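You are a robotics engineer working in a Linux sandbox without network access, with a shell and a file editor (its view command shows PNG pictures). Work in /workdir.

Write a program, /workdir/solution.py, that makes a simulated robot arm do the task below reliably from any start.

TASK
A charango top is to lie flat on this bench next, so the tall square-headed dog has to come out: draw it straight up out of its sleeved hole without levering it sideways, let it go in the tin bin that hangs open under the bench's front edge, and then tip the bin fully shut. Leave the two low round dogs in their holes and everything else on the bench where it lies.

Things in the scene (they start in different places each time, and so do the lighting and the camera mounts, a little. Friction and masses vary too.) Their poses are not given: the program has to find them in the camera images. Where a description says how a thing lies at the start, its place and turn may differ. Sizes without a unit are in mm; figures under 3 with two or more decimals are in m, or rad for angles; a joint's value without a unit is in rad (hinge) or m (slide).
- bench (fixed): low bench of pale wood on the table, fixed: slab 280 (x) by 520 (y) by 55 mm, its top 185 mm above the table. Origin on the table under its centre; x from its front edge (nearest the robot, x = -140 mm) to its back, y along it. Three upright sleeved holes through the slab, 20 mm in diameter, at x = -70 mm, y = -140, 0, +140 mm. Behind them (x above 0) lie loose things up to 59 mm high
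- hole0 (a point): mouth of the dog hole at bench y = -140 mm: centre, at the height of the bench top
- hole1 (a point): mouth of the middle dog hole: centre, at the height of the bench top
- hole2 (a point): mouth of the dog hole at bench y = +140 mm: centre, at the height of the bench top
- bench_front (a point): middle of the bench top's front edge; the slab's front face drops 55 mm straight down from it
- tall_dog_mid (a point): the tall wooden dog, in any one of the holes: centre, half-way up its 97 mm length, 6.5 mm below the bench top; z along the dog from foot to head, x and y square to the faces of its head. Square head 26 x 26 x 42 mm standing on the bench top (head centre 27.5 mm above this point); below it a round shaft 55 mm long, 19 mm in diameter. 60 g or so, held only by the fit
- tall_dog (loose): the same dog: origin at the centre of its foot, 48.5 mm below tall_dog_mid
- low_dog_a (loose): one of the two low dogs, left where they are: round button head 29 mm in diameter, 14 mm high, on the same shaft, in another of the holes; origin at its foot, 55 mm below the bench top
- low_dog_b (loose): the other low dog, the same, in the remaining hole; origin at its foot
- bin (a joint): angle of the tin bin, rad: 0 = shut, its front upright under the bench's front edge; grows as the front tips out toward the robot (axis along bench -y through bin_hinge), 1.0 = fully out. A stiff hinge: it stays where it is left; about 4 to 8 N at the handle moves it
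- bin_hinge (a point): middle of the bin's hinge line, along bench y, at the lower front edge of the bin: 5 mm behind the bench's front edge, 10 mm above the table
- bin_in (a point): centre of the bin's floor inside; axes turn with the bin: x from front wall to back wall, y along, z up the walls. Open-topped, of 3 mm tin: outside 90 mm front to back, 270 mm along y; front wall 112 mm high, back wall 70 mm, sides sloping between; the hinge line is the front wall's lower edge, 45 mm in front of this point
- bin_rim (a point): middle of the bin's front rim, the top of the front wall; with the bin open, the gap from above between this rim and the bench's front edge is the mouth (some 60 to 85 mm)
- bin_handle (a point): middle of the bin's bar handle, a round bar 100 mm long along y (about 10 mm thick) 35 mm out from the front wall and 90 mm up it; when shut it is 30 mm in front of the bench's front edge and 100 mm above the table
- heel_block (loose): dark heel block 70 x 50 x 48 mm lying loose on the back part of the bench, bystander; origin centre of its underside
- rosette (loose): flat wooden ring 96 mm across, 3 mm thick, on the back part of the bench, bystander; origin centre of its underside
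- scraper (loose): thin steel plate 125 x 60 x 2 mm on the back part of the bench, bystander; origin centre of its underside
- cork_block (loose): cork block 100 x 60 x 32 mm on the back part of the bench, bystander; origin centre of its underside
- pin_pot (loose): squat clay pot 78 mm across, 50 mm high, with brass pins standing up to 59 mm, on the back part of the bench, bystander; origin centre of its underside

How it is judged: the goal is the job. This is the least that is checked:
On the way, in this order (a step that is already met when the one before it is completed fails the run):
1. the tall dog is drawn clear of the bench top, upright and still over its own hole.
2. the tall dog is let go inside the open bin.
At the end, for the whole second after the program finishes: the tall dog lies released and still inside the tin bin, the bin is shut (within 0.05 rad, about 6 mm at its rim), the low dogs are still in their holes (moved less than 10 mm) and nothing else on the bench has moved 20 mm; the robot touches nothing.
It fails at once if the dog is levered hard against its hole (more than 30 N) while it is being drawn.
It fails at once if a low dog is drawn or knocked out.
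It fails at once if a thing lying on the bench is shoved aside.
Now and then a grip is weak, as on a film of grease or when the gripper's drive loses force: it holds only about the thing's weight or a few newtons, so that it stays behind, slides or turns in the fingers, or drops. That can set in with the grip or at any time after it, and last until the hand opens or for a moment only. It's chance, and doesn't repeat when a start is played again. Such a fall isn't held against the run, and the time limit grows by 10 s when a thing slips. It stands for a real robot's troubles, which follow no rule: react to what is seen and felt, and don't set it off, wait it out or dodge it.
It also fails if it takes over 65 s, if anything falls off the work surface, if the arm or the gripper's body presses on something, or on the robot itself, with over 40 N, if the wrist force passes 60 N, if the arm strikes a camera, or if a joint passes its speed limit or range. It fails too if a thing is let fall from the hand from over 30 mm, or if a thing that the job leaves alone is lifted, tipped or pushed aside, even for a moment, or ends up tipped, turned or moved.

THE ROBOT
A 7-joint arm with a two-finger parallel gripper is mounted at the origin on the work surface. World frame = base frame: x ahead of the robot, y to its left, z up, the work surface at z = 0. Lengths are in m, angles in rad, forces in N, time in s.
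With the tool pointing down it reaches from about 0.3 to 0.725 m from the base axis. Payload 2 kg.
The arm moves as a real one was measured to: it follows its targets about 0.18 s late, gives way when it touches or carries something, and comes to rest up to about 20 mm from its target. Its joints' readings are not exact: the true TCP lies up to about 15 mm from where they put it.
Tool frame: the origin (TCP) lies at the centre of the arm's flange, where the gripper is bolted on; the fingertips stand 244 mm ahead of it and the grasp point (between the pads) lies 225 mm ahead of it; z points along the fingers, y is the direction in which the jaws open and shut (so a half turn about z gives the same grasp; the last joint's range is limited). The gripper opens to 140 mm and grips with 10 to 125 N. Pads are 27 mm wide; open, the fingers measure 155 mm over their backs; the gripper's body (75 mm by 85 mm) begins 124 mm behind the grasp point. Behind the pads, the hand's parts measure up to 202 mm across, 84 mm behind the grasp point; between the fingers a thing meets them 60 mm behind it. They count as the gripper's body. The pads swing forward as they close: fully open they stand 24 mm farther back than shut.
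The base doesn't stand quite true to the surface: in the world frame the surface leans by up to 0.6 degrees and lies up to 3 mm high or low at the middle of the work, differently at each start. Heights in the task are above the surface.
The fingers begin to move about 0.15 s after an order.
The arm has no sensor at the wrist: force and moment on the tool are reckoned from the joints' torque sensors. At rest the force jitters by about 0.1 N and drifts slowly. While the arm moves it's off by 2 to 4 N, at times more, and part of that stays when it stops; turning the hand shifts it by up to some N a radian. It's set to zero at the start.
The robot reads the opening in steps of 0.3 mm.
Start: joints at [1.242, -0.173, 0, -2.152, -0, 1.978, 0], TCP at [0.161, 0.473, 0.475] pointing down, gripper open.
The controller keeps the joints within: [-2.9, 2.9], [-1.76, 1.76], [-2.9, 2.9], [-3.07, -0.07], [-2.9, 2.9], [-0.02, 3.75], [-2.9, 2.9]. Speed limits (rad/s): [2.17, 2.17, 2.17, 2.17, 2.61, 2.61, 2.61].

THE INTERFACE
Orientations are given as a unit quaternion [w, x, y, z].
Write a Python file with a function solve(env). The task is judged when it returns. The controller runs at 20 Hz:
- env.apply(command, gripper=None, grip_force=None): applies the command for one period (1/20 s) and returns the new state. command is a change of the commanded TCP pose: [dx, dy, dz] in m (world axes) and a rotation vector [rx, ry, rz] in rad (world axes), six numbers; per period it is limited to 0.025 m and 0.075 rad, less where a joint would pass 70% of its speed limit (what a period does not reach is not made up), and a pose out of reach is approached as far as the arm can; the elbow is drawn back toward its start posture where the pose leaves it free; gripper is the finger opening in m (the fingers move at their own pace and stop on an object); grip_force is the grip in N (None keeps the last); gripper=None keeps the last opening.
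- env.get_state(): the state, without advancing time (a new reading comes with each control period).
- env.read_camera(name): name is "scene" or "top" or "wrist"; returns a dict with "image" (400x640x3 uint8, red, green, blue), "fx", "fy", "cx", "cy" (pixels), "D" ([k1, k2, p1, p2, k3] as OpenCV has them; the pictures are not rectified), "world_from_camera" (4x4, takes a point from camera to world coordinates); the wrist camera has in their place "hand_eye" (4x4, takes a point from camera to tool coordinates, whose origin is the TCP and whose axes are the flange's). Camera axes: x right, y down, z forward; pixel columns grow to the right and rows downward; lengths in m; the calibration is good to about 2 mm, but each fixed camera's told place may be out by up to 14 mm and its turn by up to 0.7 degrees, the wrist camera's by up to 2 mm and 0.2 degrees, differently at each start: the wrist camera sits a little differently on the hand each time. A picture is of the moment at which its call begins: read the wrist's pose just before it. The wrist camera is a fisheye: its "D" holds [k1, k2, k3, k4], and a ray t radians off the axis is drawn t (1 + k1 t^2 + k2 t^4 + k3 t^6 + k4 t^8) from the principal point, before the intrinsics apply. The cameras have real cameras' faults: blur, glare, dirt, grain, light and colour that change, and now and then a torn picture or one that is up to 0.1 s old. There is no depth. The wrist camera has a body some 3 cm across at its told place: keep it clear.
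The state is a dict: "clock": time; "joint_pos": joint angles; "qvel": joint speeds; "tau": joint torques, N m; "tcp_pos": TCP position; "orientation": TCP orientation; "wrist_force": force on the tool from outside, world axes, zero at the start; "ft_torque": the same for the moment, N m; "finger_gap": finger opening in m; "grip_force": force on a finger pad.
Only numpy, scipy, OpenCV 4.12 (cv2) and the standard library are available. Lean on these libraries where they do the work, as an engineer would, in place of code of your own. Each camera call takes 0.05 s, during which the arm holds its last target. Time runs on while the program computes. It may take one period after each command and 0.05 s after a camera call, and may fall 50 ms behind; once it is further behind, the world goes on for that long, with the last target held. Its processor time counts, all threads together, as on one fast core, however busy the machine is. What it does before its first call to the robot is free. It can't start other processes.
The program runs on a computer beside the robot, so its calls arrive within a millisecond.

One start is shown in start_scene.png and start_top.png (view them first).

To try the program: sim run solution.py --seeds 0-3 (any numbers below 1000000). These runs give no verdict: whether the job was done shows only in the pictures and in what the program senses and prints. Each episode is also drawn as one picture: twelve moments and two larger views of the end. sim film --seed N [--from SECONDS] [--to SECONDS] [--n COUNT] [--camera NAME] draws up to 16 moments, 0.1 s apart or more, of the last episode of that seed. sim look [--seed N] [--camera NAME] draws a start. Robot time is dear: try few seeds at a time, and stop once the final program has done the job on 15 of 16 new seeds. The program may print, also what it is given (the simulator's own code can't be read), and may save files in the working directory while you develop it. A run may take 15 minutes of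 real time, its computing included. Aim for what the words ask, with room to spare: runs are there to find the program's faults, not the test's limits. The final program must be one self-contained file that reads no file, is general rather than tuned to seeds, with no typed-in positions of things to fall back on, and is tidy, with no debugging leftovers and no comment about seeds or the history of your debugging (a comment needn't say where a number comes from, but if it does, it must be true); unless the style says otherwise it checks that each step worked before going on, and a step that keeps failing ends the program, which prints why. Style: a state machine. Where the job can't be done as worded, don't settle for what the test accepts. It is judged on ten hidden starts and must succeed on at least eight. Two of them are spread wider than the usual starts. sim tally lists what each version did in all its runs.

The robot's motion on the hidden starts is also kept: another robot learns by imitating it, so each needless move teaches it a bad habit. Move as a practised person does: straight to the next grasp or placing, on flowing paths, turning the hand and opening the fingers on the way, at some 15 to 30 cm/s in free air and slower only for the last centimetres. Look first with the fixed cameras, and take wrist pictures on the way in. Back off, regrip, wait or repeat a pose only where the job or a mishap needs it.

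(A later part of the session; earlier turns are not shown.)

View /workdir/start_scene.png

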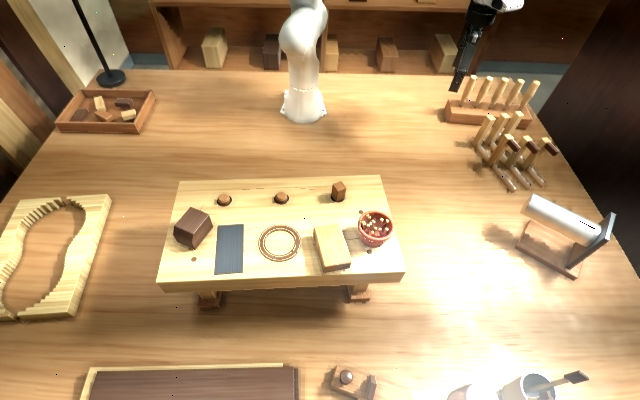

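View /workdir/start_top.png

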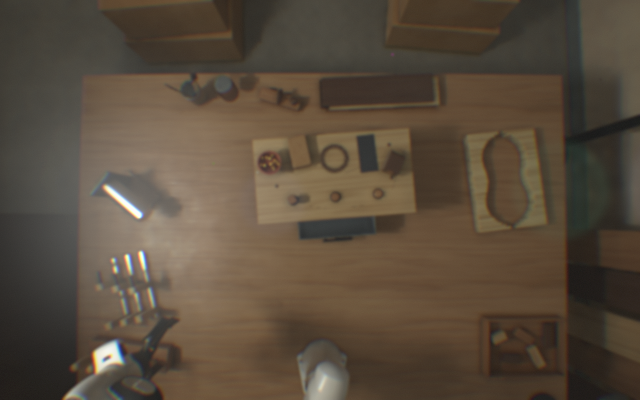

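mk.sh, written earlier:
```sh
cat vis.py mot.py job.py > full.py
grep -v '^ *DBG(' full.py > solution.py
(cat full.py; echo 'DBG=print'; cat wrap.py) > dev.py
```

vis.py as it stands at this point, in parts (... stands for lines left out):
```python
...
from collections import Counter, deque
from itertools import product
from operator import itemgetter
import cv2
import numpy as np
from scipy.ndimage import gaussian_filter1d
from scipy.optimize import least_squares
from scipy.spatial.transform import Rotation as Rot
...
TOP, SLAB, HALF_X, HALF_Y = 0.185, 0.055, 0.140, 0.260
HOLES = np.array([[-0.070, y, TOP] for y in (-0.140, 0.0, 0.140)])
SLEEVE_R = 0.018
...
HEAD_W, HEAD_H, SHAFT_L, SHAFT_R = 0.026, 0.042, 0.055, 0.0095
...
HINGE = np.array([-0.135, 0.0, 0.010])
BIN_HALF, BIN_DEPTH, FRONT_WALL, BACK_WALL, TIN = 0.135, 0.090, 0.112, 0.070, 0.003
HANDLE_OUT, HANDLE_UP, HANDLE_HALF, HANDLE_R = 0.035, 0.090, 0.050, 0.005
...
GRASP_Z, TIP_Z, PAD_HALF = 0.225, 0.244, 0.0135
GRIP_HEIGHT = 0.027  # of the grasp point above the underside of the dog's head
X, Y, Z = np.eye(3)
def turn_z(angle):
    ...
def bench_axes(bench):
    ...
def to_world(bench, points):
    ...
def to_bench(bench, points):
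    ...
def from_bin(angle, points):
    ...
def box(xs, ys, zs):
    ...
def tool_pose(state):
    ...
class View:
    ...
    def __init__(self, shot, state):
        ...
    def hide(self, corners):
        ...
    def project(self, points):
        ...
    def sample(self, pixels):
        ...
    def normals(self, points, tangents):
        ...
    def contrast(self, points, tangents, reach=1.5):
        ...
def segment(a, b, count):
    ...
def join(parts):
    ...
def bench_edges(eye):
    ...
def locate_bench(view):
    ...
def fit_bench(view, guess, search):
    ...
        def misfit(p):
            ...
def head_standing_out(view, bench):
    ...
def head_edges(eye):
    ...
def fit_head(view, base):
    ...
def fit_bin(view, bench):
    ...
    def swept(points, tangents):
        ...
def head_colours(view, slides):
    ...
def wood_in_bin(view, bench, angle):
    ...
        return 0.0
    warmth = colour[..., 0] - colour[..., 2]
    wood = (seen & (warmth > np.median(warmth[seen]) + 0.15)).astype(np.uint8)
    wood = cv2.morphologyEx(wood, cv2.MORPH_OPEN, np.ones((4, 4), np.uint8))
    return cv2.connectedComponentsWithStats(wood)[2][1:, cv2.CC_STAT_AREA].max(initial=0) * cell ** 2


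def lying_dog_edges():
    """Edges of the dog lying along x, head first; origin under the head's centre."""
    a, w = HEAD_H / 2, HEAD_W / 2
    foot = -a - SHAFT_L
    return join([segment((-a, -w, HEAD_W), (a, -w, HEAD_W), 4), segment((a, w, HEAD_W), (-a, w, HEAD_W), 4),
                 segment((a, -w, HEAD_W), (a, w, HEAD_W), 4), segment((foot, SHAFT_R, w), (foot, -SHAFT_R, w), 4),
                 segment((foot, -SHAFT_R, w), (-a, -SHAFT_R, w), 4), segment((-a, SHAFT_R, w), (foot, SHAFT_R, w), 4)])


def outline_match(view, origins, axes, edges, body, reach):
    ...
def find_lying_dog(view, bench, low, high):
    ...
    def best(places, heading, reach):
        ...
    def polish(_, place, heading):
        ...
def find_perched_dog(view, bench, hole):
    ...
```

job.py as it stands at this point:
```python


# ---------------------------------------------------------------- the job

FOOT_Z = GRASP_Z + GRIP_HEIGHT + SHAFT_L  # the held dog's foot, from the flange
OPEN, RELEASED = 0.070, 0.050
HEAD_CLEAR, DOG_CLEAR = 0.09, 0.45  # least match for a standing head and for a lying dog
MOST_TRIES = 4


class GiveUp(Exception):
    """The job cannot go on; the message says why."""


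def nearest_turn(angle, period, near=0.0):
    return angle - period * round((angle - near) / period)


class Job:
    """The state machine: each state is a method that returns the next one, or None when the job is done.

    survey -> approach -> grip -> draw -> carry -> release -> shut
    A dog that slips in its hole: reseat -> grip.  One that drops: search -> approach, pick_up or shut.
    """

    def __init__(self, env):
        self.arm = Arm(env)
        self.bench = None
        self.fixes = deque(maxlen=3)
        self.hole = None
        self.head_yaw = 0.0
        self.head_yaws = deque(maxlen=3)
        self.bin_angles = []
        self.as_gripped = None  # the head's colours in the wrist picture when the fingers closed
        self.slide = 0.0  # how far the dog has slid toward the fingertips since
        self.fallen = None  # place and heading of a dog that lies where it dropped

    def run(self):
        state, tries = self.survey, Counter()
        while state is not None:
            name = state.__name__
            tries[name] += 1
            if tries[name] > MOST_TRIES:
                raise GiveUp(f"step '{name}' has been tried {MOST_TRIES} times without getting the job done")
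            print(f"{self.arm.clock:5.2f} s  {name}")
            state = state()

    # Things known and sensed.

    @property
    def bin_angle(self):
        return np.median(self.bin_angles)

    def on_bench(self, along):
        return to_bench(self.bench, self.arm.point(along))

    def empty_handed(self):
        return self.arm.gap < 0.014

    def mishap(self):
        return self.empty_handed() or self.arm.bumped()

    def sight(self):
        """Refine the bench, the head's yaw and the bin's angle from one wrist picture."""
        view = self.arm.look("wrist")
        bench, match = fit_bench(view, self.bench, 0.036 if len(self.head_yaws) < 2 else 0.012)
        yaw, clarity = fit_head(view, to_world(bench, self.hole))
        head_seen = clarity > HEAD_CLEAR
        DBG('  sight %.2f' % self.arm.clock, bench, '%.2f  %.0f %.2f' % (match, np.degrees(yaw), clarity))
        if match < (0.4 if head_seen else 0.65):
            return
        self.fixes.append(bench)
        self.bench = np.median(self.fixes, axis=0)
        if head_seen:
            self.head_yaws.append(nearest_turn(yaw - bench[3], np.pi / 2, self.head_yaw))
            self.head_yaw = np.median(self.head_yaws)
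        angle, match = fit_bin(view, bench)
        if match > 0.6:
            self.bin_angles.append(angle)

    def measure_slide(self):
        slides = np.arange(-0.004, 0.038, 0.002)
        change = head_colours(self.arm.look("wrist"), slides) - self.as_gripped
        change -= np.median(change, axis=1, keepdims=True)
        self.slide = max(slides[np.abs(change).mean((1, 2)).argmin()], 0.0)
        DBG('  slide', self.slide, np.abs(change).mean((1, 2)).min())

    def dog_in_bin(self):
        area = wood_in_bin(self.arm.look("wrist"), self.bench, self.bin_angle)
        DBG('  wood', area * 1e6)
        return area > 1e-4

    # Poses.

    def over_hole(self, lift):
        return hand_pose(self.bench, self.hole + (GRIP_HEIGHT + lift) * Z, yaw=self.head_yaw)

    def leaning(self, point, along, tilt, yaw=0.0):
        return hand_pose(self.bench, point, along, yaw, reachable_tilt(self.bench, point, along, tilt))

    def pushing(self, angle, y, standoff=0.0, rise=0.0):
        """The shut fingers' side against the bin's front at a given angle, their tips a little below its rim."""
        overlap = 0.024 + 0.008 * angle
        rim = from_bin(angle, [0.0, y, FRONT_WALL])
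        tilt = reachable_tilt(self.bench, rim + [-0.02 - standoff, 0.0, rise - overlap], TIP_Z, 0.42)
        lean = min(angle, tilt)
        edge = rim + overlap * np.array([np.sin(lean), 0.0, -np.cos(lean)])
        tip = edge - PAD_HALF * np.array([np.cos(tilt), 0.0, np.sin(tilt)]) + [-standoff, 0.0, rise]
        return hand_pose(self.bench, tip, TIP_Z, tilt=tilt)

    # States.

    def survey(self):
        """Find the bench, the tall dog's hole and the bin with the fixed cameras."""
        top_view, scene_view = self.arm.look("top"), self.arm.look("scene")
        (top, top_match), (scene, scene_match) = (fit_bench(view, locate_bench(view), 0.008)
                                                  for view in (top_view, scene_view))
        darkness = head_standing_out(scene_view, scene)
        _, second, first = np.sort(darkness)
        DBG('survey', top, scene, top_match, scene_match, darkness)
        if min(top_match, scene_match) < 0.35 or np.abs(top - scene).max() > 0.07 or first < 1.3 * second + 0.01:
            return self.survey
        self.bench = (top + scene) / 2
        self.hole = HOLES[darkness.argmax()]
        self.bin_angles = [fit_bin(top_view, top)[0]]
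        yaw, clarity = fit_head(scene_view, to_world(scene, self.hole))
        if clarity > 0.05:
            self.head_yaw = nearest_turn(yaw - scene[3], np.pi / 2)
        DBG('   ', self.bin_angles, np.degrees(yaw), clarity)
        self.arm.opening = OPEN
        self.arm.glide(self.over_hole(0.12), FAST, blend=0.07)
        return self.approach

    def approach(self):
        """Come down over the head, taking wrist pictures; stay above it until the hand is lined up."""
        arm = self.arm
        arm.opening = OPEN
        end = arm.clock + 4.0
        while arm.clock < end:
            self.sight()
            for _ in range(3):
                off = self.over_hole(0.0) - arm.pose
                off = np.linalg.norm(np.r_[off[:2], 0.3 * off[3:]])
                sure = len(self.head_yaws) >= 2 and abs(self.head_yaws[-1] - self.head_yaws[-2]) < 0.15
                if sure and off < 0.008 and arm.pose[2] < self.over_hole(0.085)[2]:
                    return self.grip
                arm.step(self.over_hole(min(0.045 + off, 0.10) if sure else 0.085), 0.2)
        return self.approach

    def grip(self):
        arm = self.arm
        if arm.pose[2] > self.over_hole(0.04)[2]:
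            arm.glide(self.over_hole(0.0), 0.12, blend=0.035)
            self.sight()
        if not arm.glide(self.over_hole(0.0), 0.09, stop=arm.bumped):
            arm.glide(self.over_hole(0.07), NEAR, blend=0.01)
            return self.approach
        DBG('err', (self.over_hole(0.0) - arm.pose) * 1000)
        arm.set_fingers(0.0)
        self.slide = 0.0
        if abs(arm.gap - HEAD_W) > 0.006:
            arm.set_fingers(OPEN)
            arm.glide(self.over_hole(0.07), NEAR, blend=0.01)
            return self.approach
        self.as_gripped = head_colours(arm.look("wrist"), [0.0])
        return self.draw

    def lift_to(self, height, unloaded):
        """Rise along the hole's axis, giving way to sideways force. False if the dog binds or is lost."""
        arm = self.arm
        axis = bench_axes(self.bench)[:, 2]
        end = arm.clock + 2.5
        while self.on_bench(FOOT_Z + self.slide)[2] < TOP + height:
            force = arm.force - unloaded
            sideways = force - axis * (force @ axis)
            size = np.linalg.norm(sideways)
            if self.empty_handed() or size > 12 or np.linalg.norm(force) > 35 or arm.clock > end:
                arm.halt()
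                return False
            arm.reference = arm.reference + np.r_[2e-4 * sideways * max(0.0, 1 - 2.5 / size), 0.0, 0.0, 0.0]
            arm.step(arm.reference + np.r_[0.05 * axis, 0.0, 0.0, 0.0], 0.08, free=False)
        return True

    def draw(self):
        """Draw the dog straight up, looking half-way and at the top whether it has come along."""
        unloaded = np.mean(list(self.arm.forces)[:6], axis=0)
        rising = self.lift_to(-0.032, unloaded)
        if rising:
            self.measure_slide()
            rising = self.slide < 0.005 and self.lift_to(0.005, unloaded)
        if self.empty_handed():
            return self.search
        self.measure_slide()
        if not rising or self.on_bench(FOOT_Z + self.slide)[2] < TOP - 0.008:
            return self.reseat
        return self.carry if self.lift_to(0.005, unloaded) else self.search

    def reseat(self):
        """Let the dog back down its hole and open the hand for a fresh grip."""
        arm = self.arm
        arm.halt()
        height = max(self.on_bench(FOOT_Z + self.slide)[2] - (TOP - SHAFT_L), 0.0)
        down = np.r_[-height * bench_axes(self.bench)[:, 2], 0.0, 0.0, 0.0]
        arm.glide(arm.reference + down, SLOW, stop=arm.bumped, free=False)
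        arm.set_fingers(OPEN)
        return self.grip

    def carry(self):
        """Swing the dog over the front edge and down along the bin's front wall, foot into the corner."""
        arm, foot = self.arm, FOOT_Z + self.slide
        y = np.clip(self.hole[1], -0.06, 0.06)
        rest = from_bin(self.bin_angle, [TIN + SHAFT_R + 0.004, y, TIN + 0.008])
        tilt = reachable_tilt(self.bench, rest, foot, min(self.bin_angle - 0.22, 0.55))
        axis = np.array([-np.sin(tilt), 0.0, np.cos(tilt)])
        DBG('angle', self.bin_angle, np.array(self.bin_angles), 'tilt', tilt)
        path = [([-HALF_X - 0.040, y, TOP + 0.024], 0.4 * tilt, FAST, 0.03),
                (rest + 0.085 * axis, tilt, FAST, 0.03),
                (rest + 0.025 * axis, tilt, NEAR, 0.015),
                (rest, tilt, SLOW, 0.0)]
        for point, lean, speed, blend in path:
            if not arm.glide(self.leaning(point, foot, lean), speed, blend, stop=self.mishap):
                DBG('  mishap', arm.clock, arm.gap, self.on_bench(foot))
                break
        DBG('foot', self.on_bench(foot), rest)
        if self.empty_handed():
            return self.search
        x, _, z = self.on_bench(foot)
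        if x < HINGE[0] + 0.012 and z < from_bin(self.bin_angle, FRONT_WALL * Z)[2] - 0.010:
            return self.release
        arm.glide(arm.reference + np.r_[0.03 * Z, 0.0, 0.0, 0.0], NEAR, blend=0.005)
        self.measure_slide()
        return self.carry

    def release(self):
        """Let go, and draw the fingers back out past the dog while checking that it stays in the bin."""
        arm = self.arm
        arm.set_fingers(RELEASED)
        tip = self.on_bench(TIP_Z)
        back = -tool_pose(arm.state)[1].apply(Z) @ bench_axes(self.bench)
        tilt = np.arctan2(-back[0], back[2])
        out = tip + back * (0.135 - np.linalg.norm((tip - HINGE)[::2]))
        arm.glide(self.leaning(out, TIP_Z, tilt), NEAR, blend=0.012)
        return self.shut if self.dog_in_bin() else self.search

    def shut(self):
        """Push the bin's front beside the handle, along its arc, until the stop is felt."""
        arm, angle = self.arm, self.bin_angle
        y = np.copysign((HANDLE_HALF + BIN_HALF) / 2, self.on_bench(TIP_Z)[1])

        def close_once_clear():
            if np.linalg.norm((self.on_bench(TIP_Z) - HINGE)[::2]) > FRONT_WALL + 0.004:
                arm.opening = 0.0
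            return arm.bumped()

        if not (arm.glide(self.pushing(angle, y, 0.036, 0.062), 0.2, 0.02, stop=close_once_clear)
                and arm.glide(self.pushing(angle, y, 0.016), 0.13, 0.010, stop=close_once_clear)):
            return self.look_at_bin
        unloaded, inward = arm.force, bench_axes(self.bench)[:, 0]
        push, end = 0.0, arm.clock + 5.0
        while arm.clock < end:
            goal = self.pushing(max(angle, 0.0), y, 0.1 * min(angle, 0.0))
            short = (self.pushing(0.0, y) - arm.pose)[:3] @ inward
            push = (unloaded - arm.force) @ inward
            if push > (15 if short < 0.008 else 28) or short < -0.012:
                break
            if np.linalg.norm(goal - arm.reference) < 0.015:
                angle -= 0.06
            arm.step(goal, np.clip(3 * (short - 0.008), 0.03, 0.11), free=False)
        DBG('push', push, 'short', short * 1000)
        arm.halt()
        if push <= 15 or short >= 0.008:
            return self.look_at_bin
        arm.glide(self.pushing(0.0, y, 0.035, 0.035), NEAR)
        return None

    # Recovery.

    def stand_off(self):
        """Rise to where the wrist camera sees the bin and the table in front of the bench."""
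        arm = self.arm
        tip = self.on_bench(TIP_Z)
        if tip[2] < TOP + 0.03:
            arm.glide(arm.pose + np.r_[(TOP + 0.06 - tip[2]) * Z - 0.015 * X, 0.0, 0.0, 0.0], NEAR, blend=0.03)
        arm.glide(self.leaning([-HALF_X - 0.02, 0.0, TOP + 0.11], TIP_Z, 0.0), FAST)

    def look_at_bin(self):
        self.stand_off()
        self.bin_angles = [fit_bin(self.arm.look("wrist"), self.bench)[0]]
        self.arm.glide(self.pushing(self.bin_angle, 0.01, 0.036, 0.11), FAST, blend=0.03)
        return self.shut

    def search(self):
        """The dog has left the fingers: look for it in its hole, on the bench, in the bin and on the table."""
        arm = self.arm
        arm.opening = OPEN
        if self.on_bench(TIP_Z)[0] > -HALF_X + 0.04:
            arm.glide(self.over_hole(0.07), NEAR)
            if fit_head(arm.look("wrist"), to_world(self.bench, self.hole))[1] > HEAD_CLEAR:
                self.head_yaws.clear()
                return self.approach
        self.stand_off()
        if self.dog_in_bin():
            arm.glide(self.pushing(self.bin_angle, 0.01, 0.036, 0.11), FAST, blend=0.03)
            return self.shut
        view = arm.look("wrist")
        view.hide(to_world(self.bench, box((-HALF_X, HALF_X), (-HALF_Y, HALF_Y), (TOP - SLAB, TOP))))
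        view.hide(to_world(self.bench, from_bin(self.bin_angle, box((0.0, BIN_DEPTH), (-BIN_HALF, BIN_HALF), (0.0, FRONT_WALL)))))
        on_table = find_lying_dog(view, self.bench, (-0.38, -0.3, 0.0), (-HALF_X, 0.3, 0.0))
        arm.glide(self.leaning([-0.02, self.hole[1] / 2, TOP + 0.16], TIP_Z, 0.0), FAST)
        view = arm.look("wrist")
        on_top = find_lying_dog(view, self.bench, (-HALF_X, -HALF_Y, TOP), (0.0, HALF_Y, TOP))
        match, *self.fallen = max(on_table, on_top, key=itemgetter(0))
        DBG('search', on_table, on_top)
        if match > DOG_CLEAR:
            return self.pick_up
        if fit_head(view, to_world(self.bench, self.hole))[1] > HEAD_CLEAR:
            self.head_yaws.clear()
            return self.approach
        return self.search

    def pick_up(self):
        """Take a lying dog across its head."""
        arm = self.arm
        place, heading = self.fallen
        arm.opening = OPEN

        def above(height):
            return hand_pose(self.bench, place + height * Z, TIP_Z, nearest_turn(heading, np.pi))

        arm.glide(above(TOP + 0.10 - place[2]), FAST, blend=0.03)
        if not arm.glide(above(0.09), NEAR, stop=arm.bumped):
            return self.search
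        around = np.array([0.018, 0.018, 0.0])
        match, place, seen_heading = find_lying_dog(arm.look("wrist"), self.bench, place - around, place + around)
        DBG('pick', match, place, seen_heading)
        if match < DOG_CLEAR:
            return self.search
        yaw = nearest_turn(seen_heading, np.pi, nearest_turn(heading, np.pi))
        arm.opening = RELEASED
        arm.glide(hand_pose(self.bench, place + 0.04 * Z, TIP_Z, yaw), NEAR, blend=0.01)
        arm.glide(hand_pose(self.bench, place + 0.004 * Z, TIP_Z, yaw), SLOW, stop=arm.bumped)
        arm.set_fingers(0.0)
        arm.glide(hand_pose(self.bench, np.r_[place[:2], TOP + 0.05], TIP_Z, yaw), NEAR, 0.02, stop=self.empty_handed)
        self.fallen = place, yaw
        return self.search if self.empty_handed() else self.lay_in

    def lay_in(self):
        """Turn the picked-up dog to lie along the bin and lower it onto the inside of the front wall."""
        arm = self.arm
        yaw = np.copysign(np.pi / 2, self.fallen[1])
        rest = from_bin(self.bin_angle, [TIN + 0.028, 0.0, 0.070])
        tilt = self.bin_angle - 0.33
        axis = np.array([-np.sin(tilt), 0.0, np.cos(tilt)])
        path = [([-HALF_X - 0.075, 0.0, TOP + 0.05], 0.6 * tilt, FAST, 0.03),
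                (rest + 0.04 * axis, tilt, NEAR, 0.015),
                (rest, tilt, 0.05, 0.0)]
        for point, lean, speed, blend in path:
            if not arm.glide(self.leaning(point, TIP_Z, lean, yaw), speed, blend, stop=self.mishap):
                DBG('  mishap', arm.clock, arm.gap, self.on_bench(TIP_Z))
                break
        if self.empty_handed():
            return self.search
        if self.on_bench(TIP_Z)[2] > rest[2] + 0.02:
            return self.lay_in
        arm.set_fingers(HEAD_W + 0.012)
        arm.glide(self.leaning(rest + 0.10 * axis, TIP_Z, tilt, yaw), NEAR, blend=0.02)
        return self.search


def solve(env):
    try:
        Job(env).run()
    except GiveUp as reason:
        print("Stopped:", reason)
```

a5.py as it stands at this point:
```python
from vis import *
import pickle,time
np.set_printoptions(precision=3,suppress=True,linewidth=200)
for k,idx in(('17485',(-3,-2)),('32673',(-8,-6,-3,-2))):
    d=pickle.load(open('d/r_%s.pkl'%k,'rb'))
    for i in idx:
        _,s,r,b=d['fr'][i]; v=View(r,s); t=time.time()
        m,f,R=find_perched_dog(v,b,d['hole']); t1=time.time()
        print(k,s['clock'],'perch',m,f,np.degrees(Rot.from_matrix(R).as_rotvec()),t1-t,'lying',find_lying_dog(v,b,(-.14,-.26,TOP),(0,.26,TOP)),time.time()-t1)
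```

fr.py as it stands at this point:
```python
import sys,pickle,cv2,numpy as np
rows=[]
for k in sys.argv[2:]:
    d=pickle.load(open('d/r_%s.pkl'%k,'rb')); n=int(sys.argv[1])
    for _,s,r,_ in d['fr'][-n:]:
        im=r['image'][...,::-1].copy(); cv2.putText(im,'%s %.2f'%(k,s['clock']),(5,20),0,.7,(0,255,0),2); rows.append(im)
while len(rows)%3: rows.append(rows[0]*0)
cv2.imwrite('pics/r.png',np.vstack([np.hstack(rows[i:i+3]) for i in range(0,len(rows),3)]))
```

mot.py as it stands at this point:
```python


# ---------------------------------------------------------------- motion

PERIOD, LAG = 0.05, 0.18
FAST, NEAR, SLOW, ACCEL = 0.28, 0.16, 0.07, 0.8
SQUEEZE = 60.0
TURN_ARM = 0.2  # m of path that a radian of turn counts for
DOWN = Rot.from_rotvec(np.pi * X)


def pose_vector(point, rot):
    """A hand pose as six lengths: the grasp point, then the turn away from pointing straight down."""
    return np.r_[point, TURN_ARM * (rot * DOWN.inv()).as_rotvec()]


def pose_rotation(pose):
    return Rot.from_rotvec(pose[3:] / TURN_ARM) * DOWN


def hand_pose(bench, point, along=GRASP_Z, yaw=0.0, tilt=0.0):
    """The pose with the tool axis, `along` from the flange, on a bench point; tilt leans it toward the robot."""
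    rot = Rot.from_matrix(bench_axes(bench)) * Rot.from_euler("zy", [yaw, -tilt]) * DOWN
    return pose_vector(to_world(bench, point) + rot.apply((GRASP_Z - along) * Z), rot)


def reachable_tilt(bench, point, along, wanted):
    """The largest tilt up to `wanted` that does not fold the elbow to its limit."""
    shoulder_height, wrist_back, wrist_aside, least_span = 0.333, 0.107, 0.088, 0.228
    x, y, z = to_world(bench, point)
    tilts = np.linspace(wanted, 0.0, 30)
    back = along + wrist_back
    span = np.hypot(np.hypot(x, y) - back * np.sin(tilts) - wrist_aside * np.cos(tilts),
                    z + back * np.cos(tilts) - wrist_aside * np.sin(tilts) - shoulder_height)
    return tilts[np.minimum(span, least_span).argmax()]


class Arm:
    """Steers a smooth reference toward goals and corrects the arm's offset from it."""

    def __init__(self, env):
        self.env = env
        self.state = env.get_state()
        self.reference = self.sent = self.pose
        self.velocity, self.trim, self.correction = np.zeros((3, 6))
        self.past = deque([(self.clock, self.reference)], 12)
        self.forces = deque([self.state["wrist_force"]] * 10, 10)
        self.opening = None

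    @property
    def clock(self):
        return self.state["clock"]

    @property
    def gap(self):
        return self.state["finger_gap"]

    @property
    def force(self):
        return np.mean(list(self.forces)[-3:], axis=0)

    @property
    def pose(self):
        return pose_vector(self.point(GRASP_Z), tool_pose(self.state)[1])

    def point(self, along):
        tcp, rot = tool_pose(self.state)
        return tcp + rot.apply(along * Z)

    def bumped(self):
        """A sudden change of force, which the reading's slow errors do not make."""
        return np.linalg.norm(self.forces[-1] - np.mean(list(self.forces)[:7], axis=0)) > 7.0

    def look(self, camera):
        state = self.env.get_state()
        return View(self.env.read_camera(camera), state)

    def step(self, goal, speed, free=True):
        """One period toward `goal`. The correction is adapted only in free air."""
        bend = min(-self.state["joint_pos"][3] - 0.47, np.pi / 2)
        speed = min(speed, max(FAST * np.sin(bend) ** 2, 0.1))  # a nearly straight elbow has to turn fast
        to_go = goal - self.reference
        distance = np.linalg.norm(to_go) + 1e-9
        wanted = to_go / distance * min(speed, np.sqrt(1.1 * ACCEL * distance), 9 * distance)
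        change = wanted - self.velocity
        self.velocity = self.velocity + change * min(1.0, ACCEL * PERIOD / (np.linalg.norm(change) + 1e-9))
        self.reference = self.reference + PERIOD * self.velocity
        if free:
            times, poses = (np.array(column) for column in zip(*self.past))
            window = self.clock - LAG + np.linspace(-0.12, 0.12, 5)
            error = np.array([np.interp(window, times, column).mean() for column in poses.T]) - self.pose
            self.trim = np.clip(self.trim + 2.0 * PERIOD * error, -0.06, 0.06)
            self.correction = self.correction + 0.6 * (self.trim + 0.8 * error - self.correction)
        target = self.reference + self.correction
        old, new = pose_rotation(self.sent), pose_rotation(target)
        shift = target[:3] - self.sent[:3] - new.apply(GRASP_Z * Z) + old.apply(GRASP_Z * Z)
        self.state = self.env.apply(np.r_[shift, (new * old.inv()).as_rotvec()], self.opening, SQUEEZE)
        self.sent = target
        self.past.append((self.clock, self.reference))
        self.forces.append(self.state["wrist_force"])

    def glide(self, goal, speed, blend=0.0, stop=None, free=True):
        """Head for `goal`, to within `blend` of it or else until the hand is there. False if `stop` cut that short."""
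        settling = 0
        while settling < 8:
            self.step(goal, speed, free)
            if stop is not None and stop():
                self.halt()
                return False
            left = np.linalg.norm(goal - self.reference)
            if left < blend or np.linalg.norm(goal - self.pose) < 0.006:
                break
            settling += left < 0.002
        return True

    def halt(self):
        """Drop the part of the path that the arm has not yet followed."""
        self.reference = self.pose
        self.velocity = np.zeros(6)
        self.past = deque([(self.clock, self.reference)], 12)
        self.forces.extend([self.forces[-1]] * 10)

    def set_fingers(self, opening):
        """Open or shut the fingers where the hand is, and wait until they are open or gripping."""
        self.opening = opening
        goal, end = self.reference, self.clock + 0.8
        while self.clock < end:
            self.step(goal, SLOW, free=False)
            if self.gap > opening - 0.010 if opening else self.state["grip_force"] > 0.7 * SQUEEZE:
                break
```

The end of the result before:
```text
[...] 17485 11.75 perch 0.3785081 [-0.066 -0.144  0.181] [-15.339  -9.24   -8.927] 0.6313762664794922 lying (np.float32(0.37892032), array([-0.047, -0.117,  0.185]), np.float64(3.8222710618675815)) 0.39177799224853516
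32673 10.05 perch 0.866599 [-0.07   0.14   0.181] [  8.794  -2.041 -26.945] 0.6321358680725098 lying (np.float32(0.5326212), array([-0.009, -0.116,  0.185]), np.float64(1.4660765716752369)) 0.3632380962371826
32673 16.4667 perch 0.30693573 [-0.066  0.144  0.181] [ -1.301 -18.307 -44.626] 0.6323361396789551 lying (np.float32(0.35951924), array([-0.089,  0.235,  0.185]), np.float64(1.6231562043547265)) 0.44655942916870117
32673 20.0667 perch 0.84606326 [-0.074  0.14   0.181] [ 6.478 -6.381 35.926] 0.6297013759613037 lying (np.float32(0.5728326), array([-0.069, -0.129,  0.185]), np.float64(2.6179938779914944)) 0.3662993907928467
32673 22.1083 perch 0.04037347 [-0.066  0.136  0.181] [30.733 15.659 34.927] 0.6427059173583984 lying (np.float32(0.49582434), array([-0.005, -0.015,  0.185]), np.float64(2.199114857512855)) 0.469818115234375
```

```bash
cd /workdir; python3 - <<'E'
s=open('vis.py').read()
a=s.index('def lying_dog_edges')
s=s[:a]+'''def bench_redness(view, bench):
    spots = box(np.linspace(-0.13, -0.01, 9), np.linspace(-0.24, 0.24, 25), (TOP,))
    colour, seen = view.sample(view.project(to_world(bench, spots[None])))
    return np.median((colour[..., 0] - colour[..., 1])[seen])


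def outline_match(view, origins, axes, edges, body, pale, reach=2):
    """How well (0..1) the dog fits at each origin: every side shows, around one wood redder than `pale`."""
    points, tangents = edges
    step, _ = view.contrast(origins[:, None] + points @ axes.T, tangents @ axes.T, reach)
    sides = np.linalg.norm(step.reshape(len(origins), -1, 4, 3).mean(2), axis=-1)
    colour, seen = view.sample(view.project(origins[:, None] + body @ axes.T))
    wood = (np.clip((colour[..., 0] - colour[..., 1] - pale) / 0.06, 0, 1) * seen).mean(1)
    return wood ** 2 * np.exp(np.log(np.tanh(sides / 0.4) + 0.05).mean(1) - colour.std(1).mean(-1))


def find_lying_dog(view, bench, low, high, pale):
    """Search between two bench corners of one height for the dog lying there: (match, head's place, heading)."""
    a, w, r = HEAD_H / 2, HEAD_W / 2, SHAFT_R
    foot = -a - SHAFT_L
    edges = join([segment(start, end, 4) for start, end in (
        ((-a, -w, HEAD_W), (a, -w, HEAD_W)), ((a, -w, HEAD_W), (a, w, HEAD_W)), ((a, w, HEAD_W), (-a, w, HEAD_W)),
        ((-a, r, w), (foot, r, w)), ((foot, r, w), (foot, -r, w)), ((foot, -r, w), (-a, -r, w)))])
    body = np.vstack([box((-0.012, 0.012), (-0.006, 0.006), (HEAD_W,)), box((-0.040, -0.052, -0.064), (0.0,), (0.02,))])

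    def best(places, heading, reach):
        axes = bench_axes(bench) @ turn_z(heading)
        scores = outline_match(view, to_world(bench, places), axes, edges, body, pale, reach)
        return scores.max(), places[scores.argmax()], heading

    def polish(_, place, heading):
        steps = np.arange(-0.006, 0.0061, 0.0015)
        return max((best(place + box(steps, steps, (0.0,)), heading + np.radians(change), 2)
                    for change in range(-12, 13, 3)), key=itemgetter(0))

    grid = box(np.arange(low[0], high[0], 0.006), np.arange(low[1], high[1], 0.006), (low[2],))
    rough = sorted((best(grid, heading, 4) for heading in np.radians(np.arange(0, 360, 12))), key=itemgetter(0))
    return max((polish(*candidate) for candidate in rough[-6:]), key=itemgetter(0))


def find_perched_dog(view, bench, hole, pale):
    """Search for the dog caught by its foot in the mouth of its hole: (match, foot, its axes on the bench)."""
    steps = (-0.004, 0.0, 0.004)
    feet = hole + box(steps, steps, (-0.004,))
    body = np.vstack([box((-0.01, 0.01), (-0.01, 0.01), (0.004, HEAD_H)), box((0.0,), (0.0,), (-0.015, -0.03, -0.045))])
    leans = np.radians(np.arange(-24, 25, 4))
    found = []
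    for lean, yaw in product(box(leans, leans, (0.0,)), np.radians(np.arange(-45, 45, 10))):
        on_bench = cv2.Rodrigues(lean)[0] @ turn_z(yaw)
        axes = bench_axes(bench) @ on_bench
        bases = to_world(bench, feet) + SHAFT_L * axes[:, 2]
        scores = outline_match(view, bases, axes, head_edges((view.eye - bases[4]) @ axes), body, pale)
        found.append((scores.max(), feet[scores.argmax()], on_bench))
    return max(found, key=itemgetter(0))
'''
open('vis.py','w').write(s)

s=open('job.py').read()
a=s.index('    def stand_off'); b=s.index('    def lay_in')
s=s[:a]+'''    def stand_off(self, x, y=0.0):
        """Rise clear of everything, to where the wrist camera sees the ground on the robot's side of bench x."""
        arm = self.arm
        height = self.on_bench(TIP_Z)[2]
        if height < TOP + 0.03:
            arm.glide(arm.pose + np.r_[(TOP + 0.06 - height) * Z - 0.015 * X, 0.0, 0.0, 0.0], NEAR, blend=0.03)
        arm.glide(hand_pose(self.bench, [x, y, TOP + 0.14], TIP_Z), FAST)

    def return_to_bin(self):
        self.arm.glide(self.pushing(self.bin_angle, 0.01, 0.036, 0.11), FAST, blend=0.03)
        return self.shut

    def look_at_bin(self):
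        """The push went wrong: see how the bin stands now."""
        self.stand_off(-0.17)
        self.bin_angles = [fit_bin(self.arm.look("wrist"), self.bench)[0]]
        return self.return_to_bin()

    def look_for_dog(self, on_table):
        """A wrist picture with everything that could pass for the fallen dog masked out."""
        view = self.arm.look("wrist")
        if on_table:
            others = [box((-HALF_X - 0.015, HALF_X), (-HALF_Y, HALF_Y), (0.0, TOP)),
                      from_bin(self.bin_angle, box((0.0, BIN_DEPTH), (-BIN_HALF, BIN_HALF), (0.0, FRONT_WALL))),
                      from_bin(self.bin_angle, box((-0.045, 0.0), (-0.06, 0.06), (0.08, 0.10)))]
        else:
            others = [hole + box((-0.015, 0.015), (-0.015, 0.015), (0.0, 0.014))
                      for hole in HOLES if hole[1] != self.hole[1]]
            others.append(box((0.012, HALF_X), (-HALF_Y, HALF_Y), (TOP,)))
        for corners in others:
            view.hide(to_world(self.bench, corners))
        return view

    def search(self):
        """The dog has left the fingers: look for it in its hole, in the bin, on the bench and on the table."""
        arm = self.arm
        arm.opening = OPEN
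        over_bench = self.on_bench(TIP_Z)[0] > -HALF_X + 0.03
        if not over_bench:
            self.stand_off(-0.17)
            if self.dog_in_bin():
                return self.return_to_bin()
        self.stand_off(-0.05, self.hole[1])
        view = self.look_for_dog(on_table=False)
        perched = find_perched_dog(view, self.bench, self.hole, self.pale)
        lying = find_lying_dog(view, self.bench, (-HALF_X, -HALF_Y, TOP), (0.0, HALF_Y, TOP), self.pale)
        seated = fit_head(view, to_world(self.bench, self.hole))[1]
        DBG('search', seated, perched, lying)
        if seated > HEAD_CLEAR:
            self.head_yaws.clear()
            return self.approach
        if max(perched[0], lying[0]) > DOG_CLEAR:
            _, *self.fallen = max(perched, lying, key=itemgetter(0))
            return self.take_perched if perched[0] > lying[0] else self.pick_up
        for x in (-0.17, -0.29):
            self.stand_off(x)
            if self.dog_in_bin():
                return self.return_to_bin()
            match, *self.fallen = find_lying_dog(self.look_for_dog(on_table=True), self.bench,
                                                 (x - 0.18, -0.3, 0.0), (x + 0.02, 0.3, 0.0), self.pale)
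            DBG('table', match, self.fallen)
            if match > DOG_CLEAR:
                return self.pick_up
        return self.search

    def take_perched(self):
        """Take the dog along its own axis where it leans in the mouth of its hole, and lift it upright."""
        arm = self.arm
        foot, axes = self.fallen
        rot = Rot.from_matrix(bench_axes(self.bench) @ axes) * DOWN

        def along(height):
            return pose_vector(to_world(self.bench, foot + (SHAFT_L + GRIP_HEIGHT + height) * axes[:, 2]), rot)

        arm.glide(along(0.05), NEAR)
        if not arm.glide(along(0.0), SLOW, stop=arm.bumped):
            return self.search
        arm.set_fingers(0.0)
        self.as_gripped, self.slide = head_colours(arm.look("wrist"), [0.0]), 0.0
        self.head_yaw = np.arctan2(axes[1, 0], axes[0, 0])
        arm.glide(along(0.015), SLOW, blend=0.003, free=False)
        arm.glide(self.over_hole(SHAFT_L + 0.02), SLOW, stop=self.empty_handed)
        return self.search if self.empty_handed() else self.carry

    def pick_up(self):
        """Take a lying dog across its head, after a closer look."""
        arm = self.arm
        place, heading = self.fallen
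        yaw = nearest_turn(heading, np.pi)
        arm.glide(hand_pose(self.bench, np.r_[place[:2], TOP + 0.10], TIP_Z, yaw), FAST, blend=0.03)
        if not arm.glide(hand_pose(self.bench, place + 0.09 * Z, TIP_Z, yaw), NEAR, stop=arm.bumped):
            return self.search
        around = np.array([0.018, 0.018, 0.0])
        match, place, heading = find_lying_dog(self.look_for_dog(on_table=place[2] < TOP), self.bench,
                                               place - around, place + around, self.pale)
        DBG('pick', match, place, heading)
        if match < DOG_CLEAR:
            return self.search
        yaw = nearest_turn(heading, np.pi, yaw)
        arm.opening = RELEASED
        arm.glide(hand_pose(self.bench, place + 0.04 * Z, TIP_Z, yaw), NEAR, blend=0.01)
        arm.glide(hand_pose(self.bench, place + 0.005 * Z, TIP_Z, yaw), SLOW, stop=arm.bumped)
        arm.set_fingers(0.0)
        if abs(arm.gap - HEAD_W) > 0.006:
            arm.set_fingers(RELEASED)
            return self.search
        arm.glide(hand_pose(self.bench, np.r_[place[:2], TOP + 0.05], TIP_Z, yaw), NEAR, 0.02, stop=self.empty_handed)
        self.fallen = place, yaw
        return self.search if self.empty_handed() else self.lay_in

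'''+s[b:]
s=s.replace("""        self.fixes.append(bench)
""","""        self.pale = bench_redness(view, bench)
        self.fixes.append(bench)
""").replace("""        self.hole = None
""","""        self.pale = 0.0  # the bench top's redness in the wrist pictures
        self.hole = None
""").replace("# place and heading of a dog that lies where it dropped","# place and turn of a dog that has dropped")
s=s.replace("""        arm.glide(self.leaning(rest + 0.10 * axis, TIP_Z, tilt, yaw), NEAR, blend=0.02)
        return self.search""","""        arm.glide(self.leaning(rest + 0.10 * axis, TIP_Z, tilt, yaw), NEAR, blend=0.02)
        arm.glide(self.pushing(self.bin_angle, 0.0, 0.0, 0.11), FAST)
        return self.shut if self.dog_in_bin() else self.search""")
open('job.py','w').write(s)
E
cat > a5.py <<'E'
from vis import *
import pickle,time
np.set_printoptions(precision=3,suppress=True,linewidth=200)
ims=[]
for k,idx in(('17485',(-3,-2)),('32673',(-8,-6,-3))):
    d=pickle.load(open('d/r_%s.pkl'%k,'rb'))
    for i in idx:
        _,s,r,b=d['fr'][i]; v=View(r,s); t=time.time(); pale=bench_redness(v,b)
        for h in HOLES:
            if h[1]!=d['hole'][1]: v.hide(to_world(b,h+box((-0.015, 0.015), (-0.015, 0.015), (0.0, 0.014))))
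        v.hide(to_world(b,box((0.012, HALF_X), (-HALF_Y, HALF_Y), (TOP,))))
        m,f,R=find_perched_dog(v,b,d['hole'],pale); t1=time.time()
        print(k,s['clock'],pale,fit_head(v,to_world(b,d['hole'])),'perch',m,f,np.degrees(Rot.from_matrix(R).as_rotvec()),t1-t,'lying',find_lying_dog(v,b,(-.14,-.26,TOP),(0,.26,TOP),pale),time.time()-t1)
        im=cv2.resize(r['image'][...,::-1],None,fx=2,fy=2); A=bench_axes(b)@R; base=to_world(b,f)+SHAFT_L*A[:,2];im[cv2.resize(v.clear,None,fx=2,fy=2)==0]//=2
        for p in v.project(base+head_edges((v.eye-base)@A)[0]@A.T): cv2.circle(im,tuple(int(x) for x in p*2+1),1,(0,255,0),-1)
        ims.append(im[100:700,200:900])
cv2.imwrite('pics/r.png',np.hstack(ims[:3]))
E
python3 a5.py
```

View /workdir/pics/r.png

```text
17485 10.1667 0.10047865 (np.float64(0.4188790204786391), np.float64(0.05721753675232405)) perch 0.46608678 [-0.066 -0.14   0.181] [  2.191   8.745 -24.949] 0.8005173206329346 lying (np.float32(0.44208273), array([-0.068, -0.141,  0.185]), np.float64(1.8849555921538759)) 0.4857363700866699
17485 11.75 0.0860486 (np.float64(0.47123889803846897), np.float64(0.0854106760748301)) perch 0.3546771 [-0.074 -0.14   0.181] [ -1.047   7.954 -14.976] 0.6726815700531006 lying (np.float32(0.3717074), array([-0.045, -0.189,  0.185]), np.float64(5.078908123303499)) 0.38272571563720703
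32673 10.05 0.17207813 (np.float64(1.2042771838760873), np.float64(0.03410883286050992)) perch 0.034097612 [-0.074  0.14   0.181] [ 7.82  -4.347  4.99 ] 0.6752662658691406 lying (np.float32(0.15646087), array([-0.012, -0.113,  0.185]), np.float64(1.3613568165555772)) 0.4806506633758545
32673 16.4667 0.15925336 (np.float64(1.0471975511965976), np.float64(0.023804453897450117)) perch 0.028415356 [-0.074  0.144  0.181] [-15.288  -7.959  34.741] 0.6960024833679199 lying (np.float32(0.15392335), array([-0.14 ,  0.253,  0.185]), np.float64(3.979350694547071)) 0.3937389850616455
32673 20.0667 0.17244959 (np.float64(0.5759586531581288), np.float64(0.037771217291203696)) perch 0.041289244 [-0.074  0.14   0.181] [ 8.344 -7.646 -4.984] 0.6742336750030518 lying (np.float32(0.1939563), array([-0.039, -0.134,  0.185]), np.float64(2.2514747350726854)) 0.39223575592041016
```

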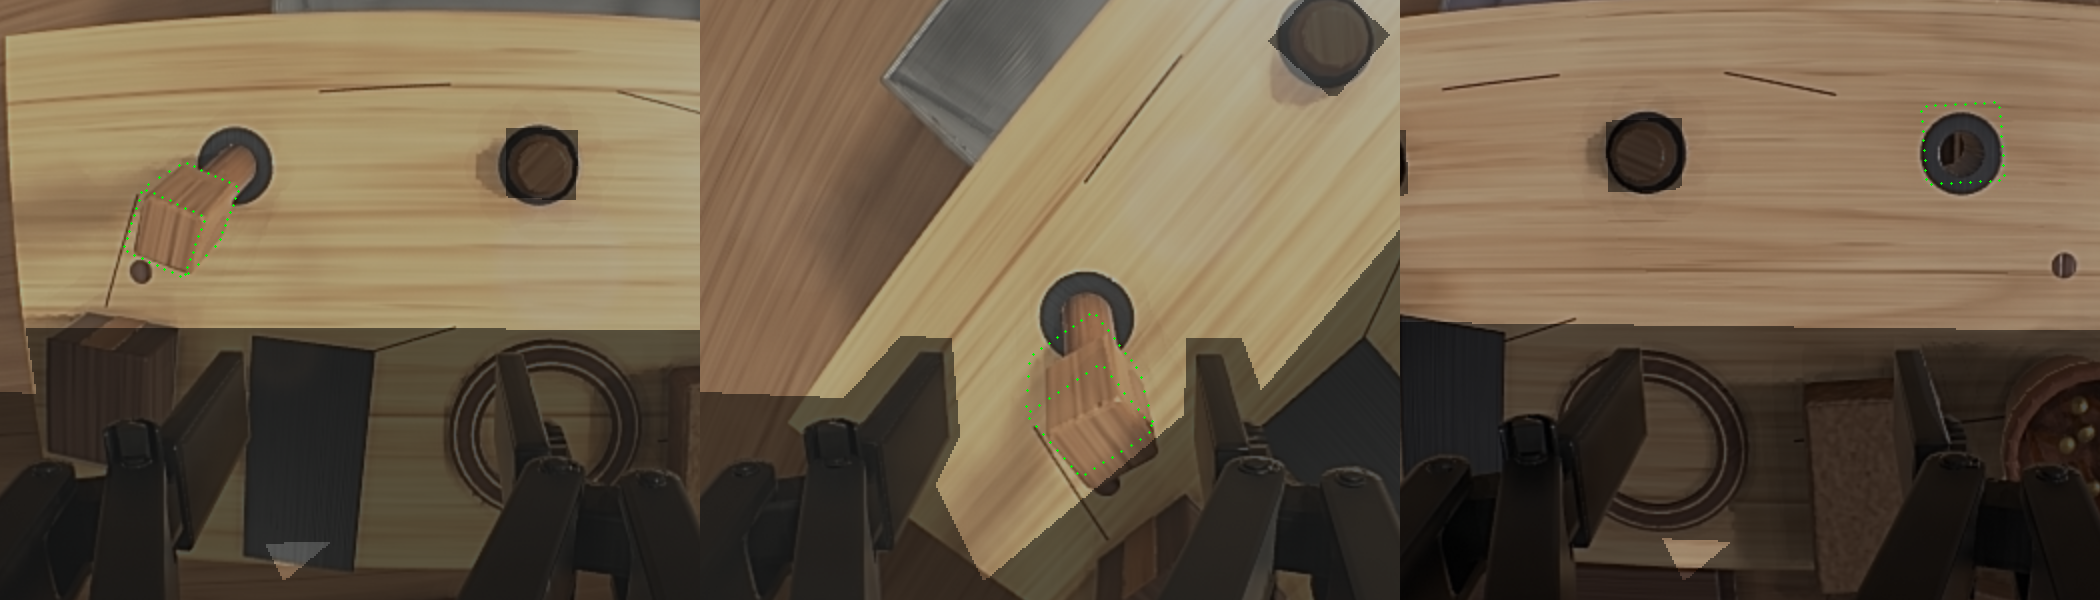

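```bash
cd /workdir; python3 - <<'E'
s=open('vis.py').read()
a=s.index('def find_perched_dog')
s=s[:a]+'''def find_standing_dog(view, bench, hole, pale):
    """Search for the dog in its hole, or leaning with its foot caught in the mouth: (match, foot, axes on the bench)."""
    steps = (-0.004, 0.0, 0.004)
    caught = hole + box(steps, steps, (-0.004,))
    seated = hole + box((-0.0015, 0.0, 0.0015), (-0.0015, 0.0, 0.0015), (-SHAFT_L,))
    leans = np.radians(np.arange(-20, 21, 4))
    stances = [(seated, np.zeros(3))] + [(caught, lean) for lean in box(leans, leans, (0.0,))]
    body = box((-0.01, 0.01), (-0.01, 0.01), (0.004, HEAD_H))
    found = []
    for (feet, lean), yaw in product(stances, np.radians(np.arange(-45, 45, 7.5))):
        on_bench = cv2.Rodrigues(lean)[0] @ turn_z(yaw)
        axes = bench_axes(bench) @ on_bench
        bases = to_world(bench, feet) + SHAFT_L * axes[:, 2]
        scores = outline_match(view, bases, axes, head_edges((view.eye - bases[4]) @ axes), body, pale)
        found.append((scores.max(), feet[scores.argmax()], on_bench))
    return max(found, key=itemgetter(0))
'''
open('vis.py','w').write(s)
s=open('job.py').read()
a=s.index("        self.stand_off(-0.05, self.hole[1])"); b=s.index("        for x in (-0.17, -0.29)")
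s=s[:a]+'''        self.stand_off(-0.03, 0.7 * self.hole[1])
        view = self.look_for_dog(on_table=False)
        standing = find_standing_dog(view, self.bench, self.hole, self.pale)
        lying = find_lying_dog(view, self.bench, (-HALF_X, -HALF_Y, TOP), (0.0, HALF_Y, TOP), self.pale)
        DBG('search', standing, lying)
        if standing[0] > max(DOG_CLEAR, 0.7 * lying[0]):
            self.fallen = standing[1:]
            self.head_yaws.clear()
            return self.approach if standing[1][2] < TOP - SHAFT_L / 2 else self.take_perched
        if lying[0] > DOG_CLEAR:
            self.fallen = lying[1:]
            return self.pick_up
'''+s[b:]
s=s.replace("0.09, 0.45  # least match for a standing head and for a lying dog","0.09, 0.3  # least match for the head's yaw and for a fallen dog").replace("box((0.012, HALF_X)","box((0.02, HALF_X)").replace("TOP + 0.024], 0.4","TOP + 0.022], 0.4")
s=s.replace("""        return self.carry if self.lift_to(0.005, unloaded) else self.search
""","""        if not self.lift_to(0.008, unloaded):
            return self.search
        self.arm.accept_offset()
        return self.carry
""")
open('job.py','w').write(s)
s=open('mot.py').read()
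s=s.replace("""            times, poses = (np.array(column) for column in zip(*self.past))
            window = self.clock - LAG + np.linspace(-0.12, 0.12, 5)
            error = np.array([np.interp(window, times, column).mean() for column in poses.T]) - self.pose
""","            error = self.offset()\n")
s=s.replace("""    def step(self""",'''    def offset(self):
        """Where the hand should be by now, given its lag, less where it is."""
        times, poses = (np.array(column) for column in zip(*self.past))
        window = self.clock - LAG + np.linspace(-0.12, 0.12, 5)
        return np.array([np.interp(window, times, column).mean() for column in poses.T]) - self.pose

    def accept_offset(self):
        """After a move in contact, go on from where the hand is rather than make up the difference."""
        error = self.offset()
        self.reference = self.reference - error
        self.past = deque([(time, pose - error) for time, pose in self.past], 12)
        self.trim = self.correction = self.correction + error

    def step(self''')
open('mot.py','w').write(s)
E
sh mk.sh; (cat dev.py inj.py; echo "MODES={'32088':(lambda f:f[0]<-.071 and f[2]>.2,.4,.03),'62262':(lambda f:f[2]>.168,.35,.03),'17485':(lambda f:f[2]>.2,.4,.03),'32673':(lambda f:f[0]<-.085,.4,.03)}") > devi.py; sim run devi.py --seeds 0-3 | grep -v -e sight -e survey -e '^        \[np'
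```

```text
seed 0: ran (14.54 s, 0.09 s of it while the program computed)
  peaks (forces smoothed over 0.04 s; joint_speed as a share of its limit): {'wrist_N': 19.35, 'joint_speed': 0.7}
  printed:
     2.74 s  approach
     3.64 s  grip
    err [-4.0751 -0.4241 -3.585  -0.7405 -0.8317 -1.0536]
     4.89 s  draw
      slide 0.0 0.027529953
      slide 0.0 0.030604336
     6.14 s  carry
    angle 0.8700000000000001 [0.87 0.83 0.87 0.88] tilt 0.55
    INJECT 6.4917 [-0.0734 -0.1275  0.2201]
      mishap 7.1417 0.007533 [-0.1767 -0.0645  0.2077]
    foot [-0.1767 -0.0645  0.2077] [-0.1328 -0.06    0.0297]
     7.14 s  search
      wood 1772.0
     9.14 s  shut
    push 15.933487252581362 short -3.1898556540046465
    log 32088
seed 1: ran (19.86 s, 0.96 s of it while the program computed)
  peaks (forces smoothed over 0.04 s; joint_speed as a share of its limit): {'wrist_N': 18.46, 'joint_speed': 0.64}
  printed:
     2.47 s  approach
     3.37 s  grip
    err [-0.68    0.0273 -3.7373  0.1334 -0.5326 -1.632 ]
     4.67 s  draw
      slide 0.0 0.055785444
    INJECT 5.5667 [-0.0702  0.0038  0.1697]
      slide 0.008 0.089763105
     6.02 s  carry
    angle 0.7900000000000003 [0.77 0.74 0.79 0.81 0.8  0.79 0.79] tilt 0.55
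      mishap 6.2167 0.007533 [-0.0648  0.0089  0.2088]
    foot [-0.0648  0.0089  0.2088] [-0.1312  0.      0.0295]
     6.22 s  search
    search (np.float32(0.49034977), array([-0.07  , -0.0015,  0.13  ]), array([[1., 0., 0.],
           [0., 1., 0.],
           [0., 0., 1.]])) (np.float32(0.2835204), array([-0.146, -0.119,  0.185]), np.float64(1.4660765716752369))
     6.92 s  approach
     8.96 s  grip
    err [ 2.0822  0.4636 -4.7451  0.1305 -0.1046 -0.4532]
    10.21 s  draw
      slide 0.004 0.05963519
      slide 0.004 0.068694085
    11.56 s  carry
    angle 0.7950000000000003 [0.77 0.74 0.79 0.81 0.8  0.79 0.79 0.82 0.8  0.8 ] tilt 0.55
    foot [-0.1352  0.0008  0.0332] [-0.1313  0.      0.0295]
    13.96 s  release
      wood 643.9999999999999
    14.61 s  shut
    push 15.586104889332542 short -1.6126548413501207
    log 62262
seed 2: ran (29.22 s, 1.23 s of it while the program computed)
  peaks (forces smoothed over 0.04 s; joint_speed as a share of its limit): {'wrist_N': 17.36, 'joint_speed': 0.58}
  printed:
     2.85 s  approach
     4.05 s  grip
    err [ 0.8021  0.1904 -3.9975  0.3242 -0.8066 -0.6249]
     5.30 s  draw
      slide 0.0 0.02952072
      slide 0.0 0.039220102
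     6.60 s  carry
    angle 0.8100000000000002 [0.75 0.75 0.8  0.82 0.82 0.82] tilt 0.55
    INJECT 6.65 [-0.0635 -0.1328  0.2037]
      mishap 7.35 0.007533 [-0.1249 -0.0924  0.2203]
    foot [-0.1249 -0.0924  0.2203] [-0.1316 -0.06    0.0295]
     7.35 s  search
      wood 0.0
    search (np.float32(0.1289333), array([-0.066, -0.14 ,  0.181]), array([[ 0.9613,  0.0193,  0.2747],
           [ 0.0193,  0.9903, -0.1374],
           [-0.2747,  0.1374,  0.9517]])) (np.float32(0.2728334), array([-0.11  , -0.1325,  0.185 ]), np.float64(0.6283185307179586))
      wood 0.0
    table 0.68650806 [array([-0.2645, -0.2535,  0.    ]), np.float64(3.298672286269283)]
    11.52 s  pick_up
    pick 0.36542362 [-0.275  -0.2475  0.    ] 3.3510321638291125
    17.88 s  lay_in
      wood 1548.0
    23.93 s  shut
    push 15.074809686266915 short -1.4671991758690839
    log 17485
seed 3: ran (14.52 s, 0.07 s of it while the program computed)
  peaks (forces smoothed over 0.04 s; joint_speed as a share of its limit): {'wrist_N': 19.48, 'joint_speed': 0.72}
  printed:
     2.52 s  approach
     3.42 s  grip
    err [-0.1158 -3.3131  1.9269 -1.1652 -1.9267  3.1535]
     4.82 s  draw
      slide 0.0 0.040385228
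      slide 0.0 0.045126252
     5.97 s  carry
    angle 0.8200000000000001 [0.77 0.77 0.82 0.85 0.88] tilt 0.55
    INJECT 6.5167 [-0.0856  0.1224  0.2193]
      mishap 7.2167 0.007533 [-0.1761  0.0625  0.1962]
    foot [-0.1761  0.0625  0.1962] [-0.1318  0.06    0.0296]
     7.22 s  search
      wood 2132.0
     9.27 s  shut
    push 15.176552158029608 short -0.9979789098918509
    log 32673
seed 0 drawn, picture: /workdir/pics/film_26_0.png
seed 1 drawn, picture: /workdir/pics/film_26_1.png
seed 2 drawn, picture: /workdir/pics/film_26_2.png
seed 3 drawn, picture: /workdir/pics/film_26_3.png
4 run
```

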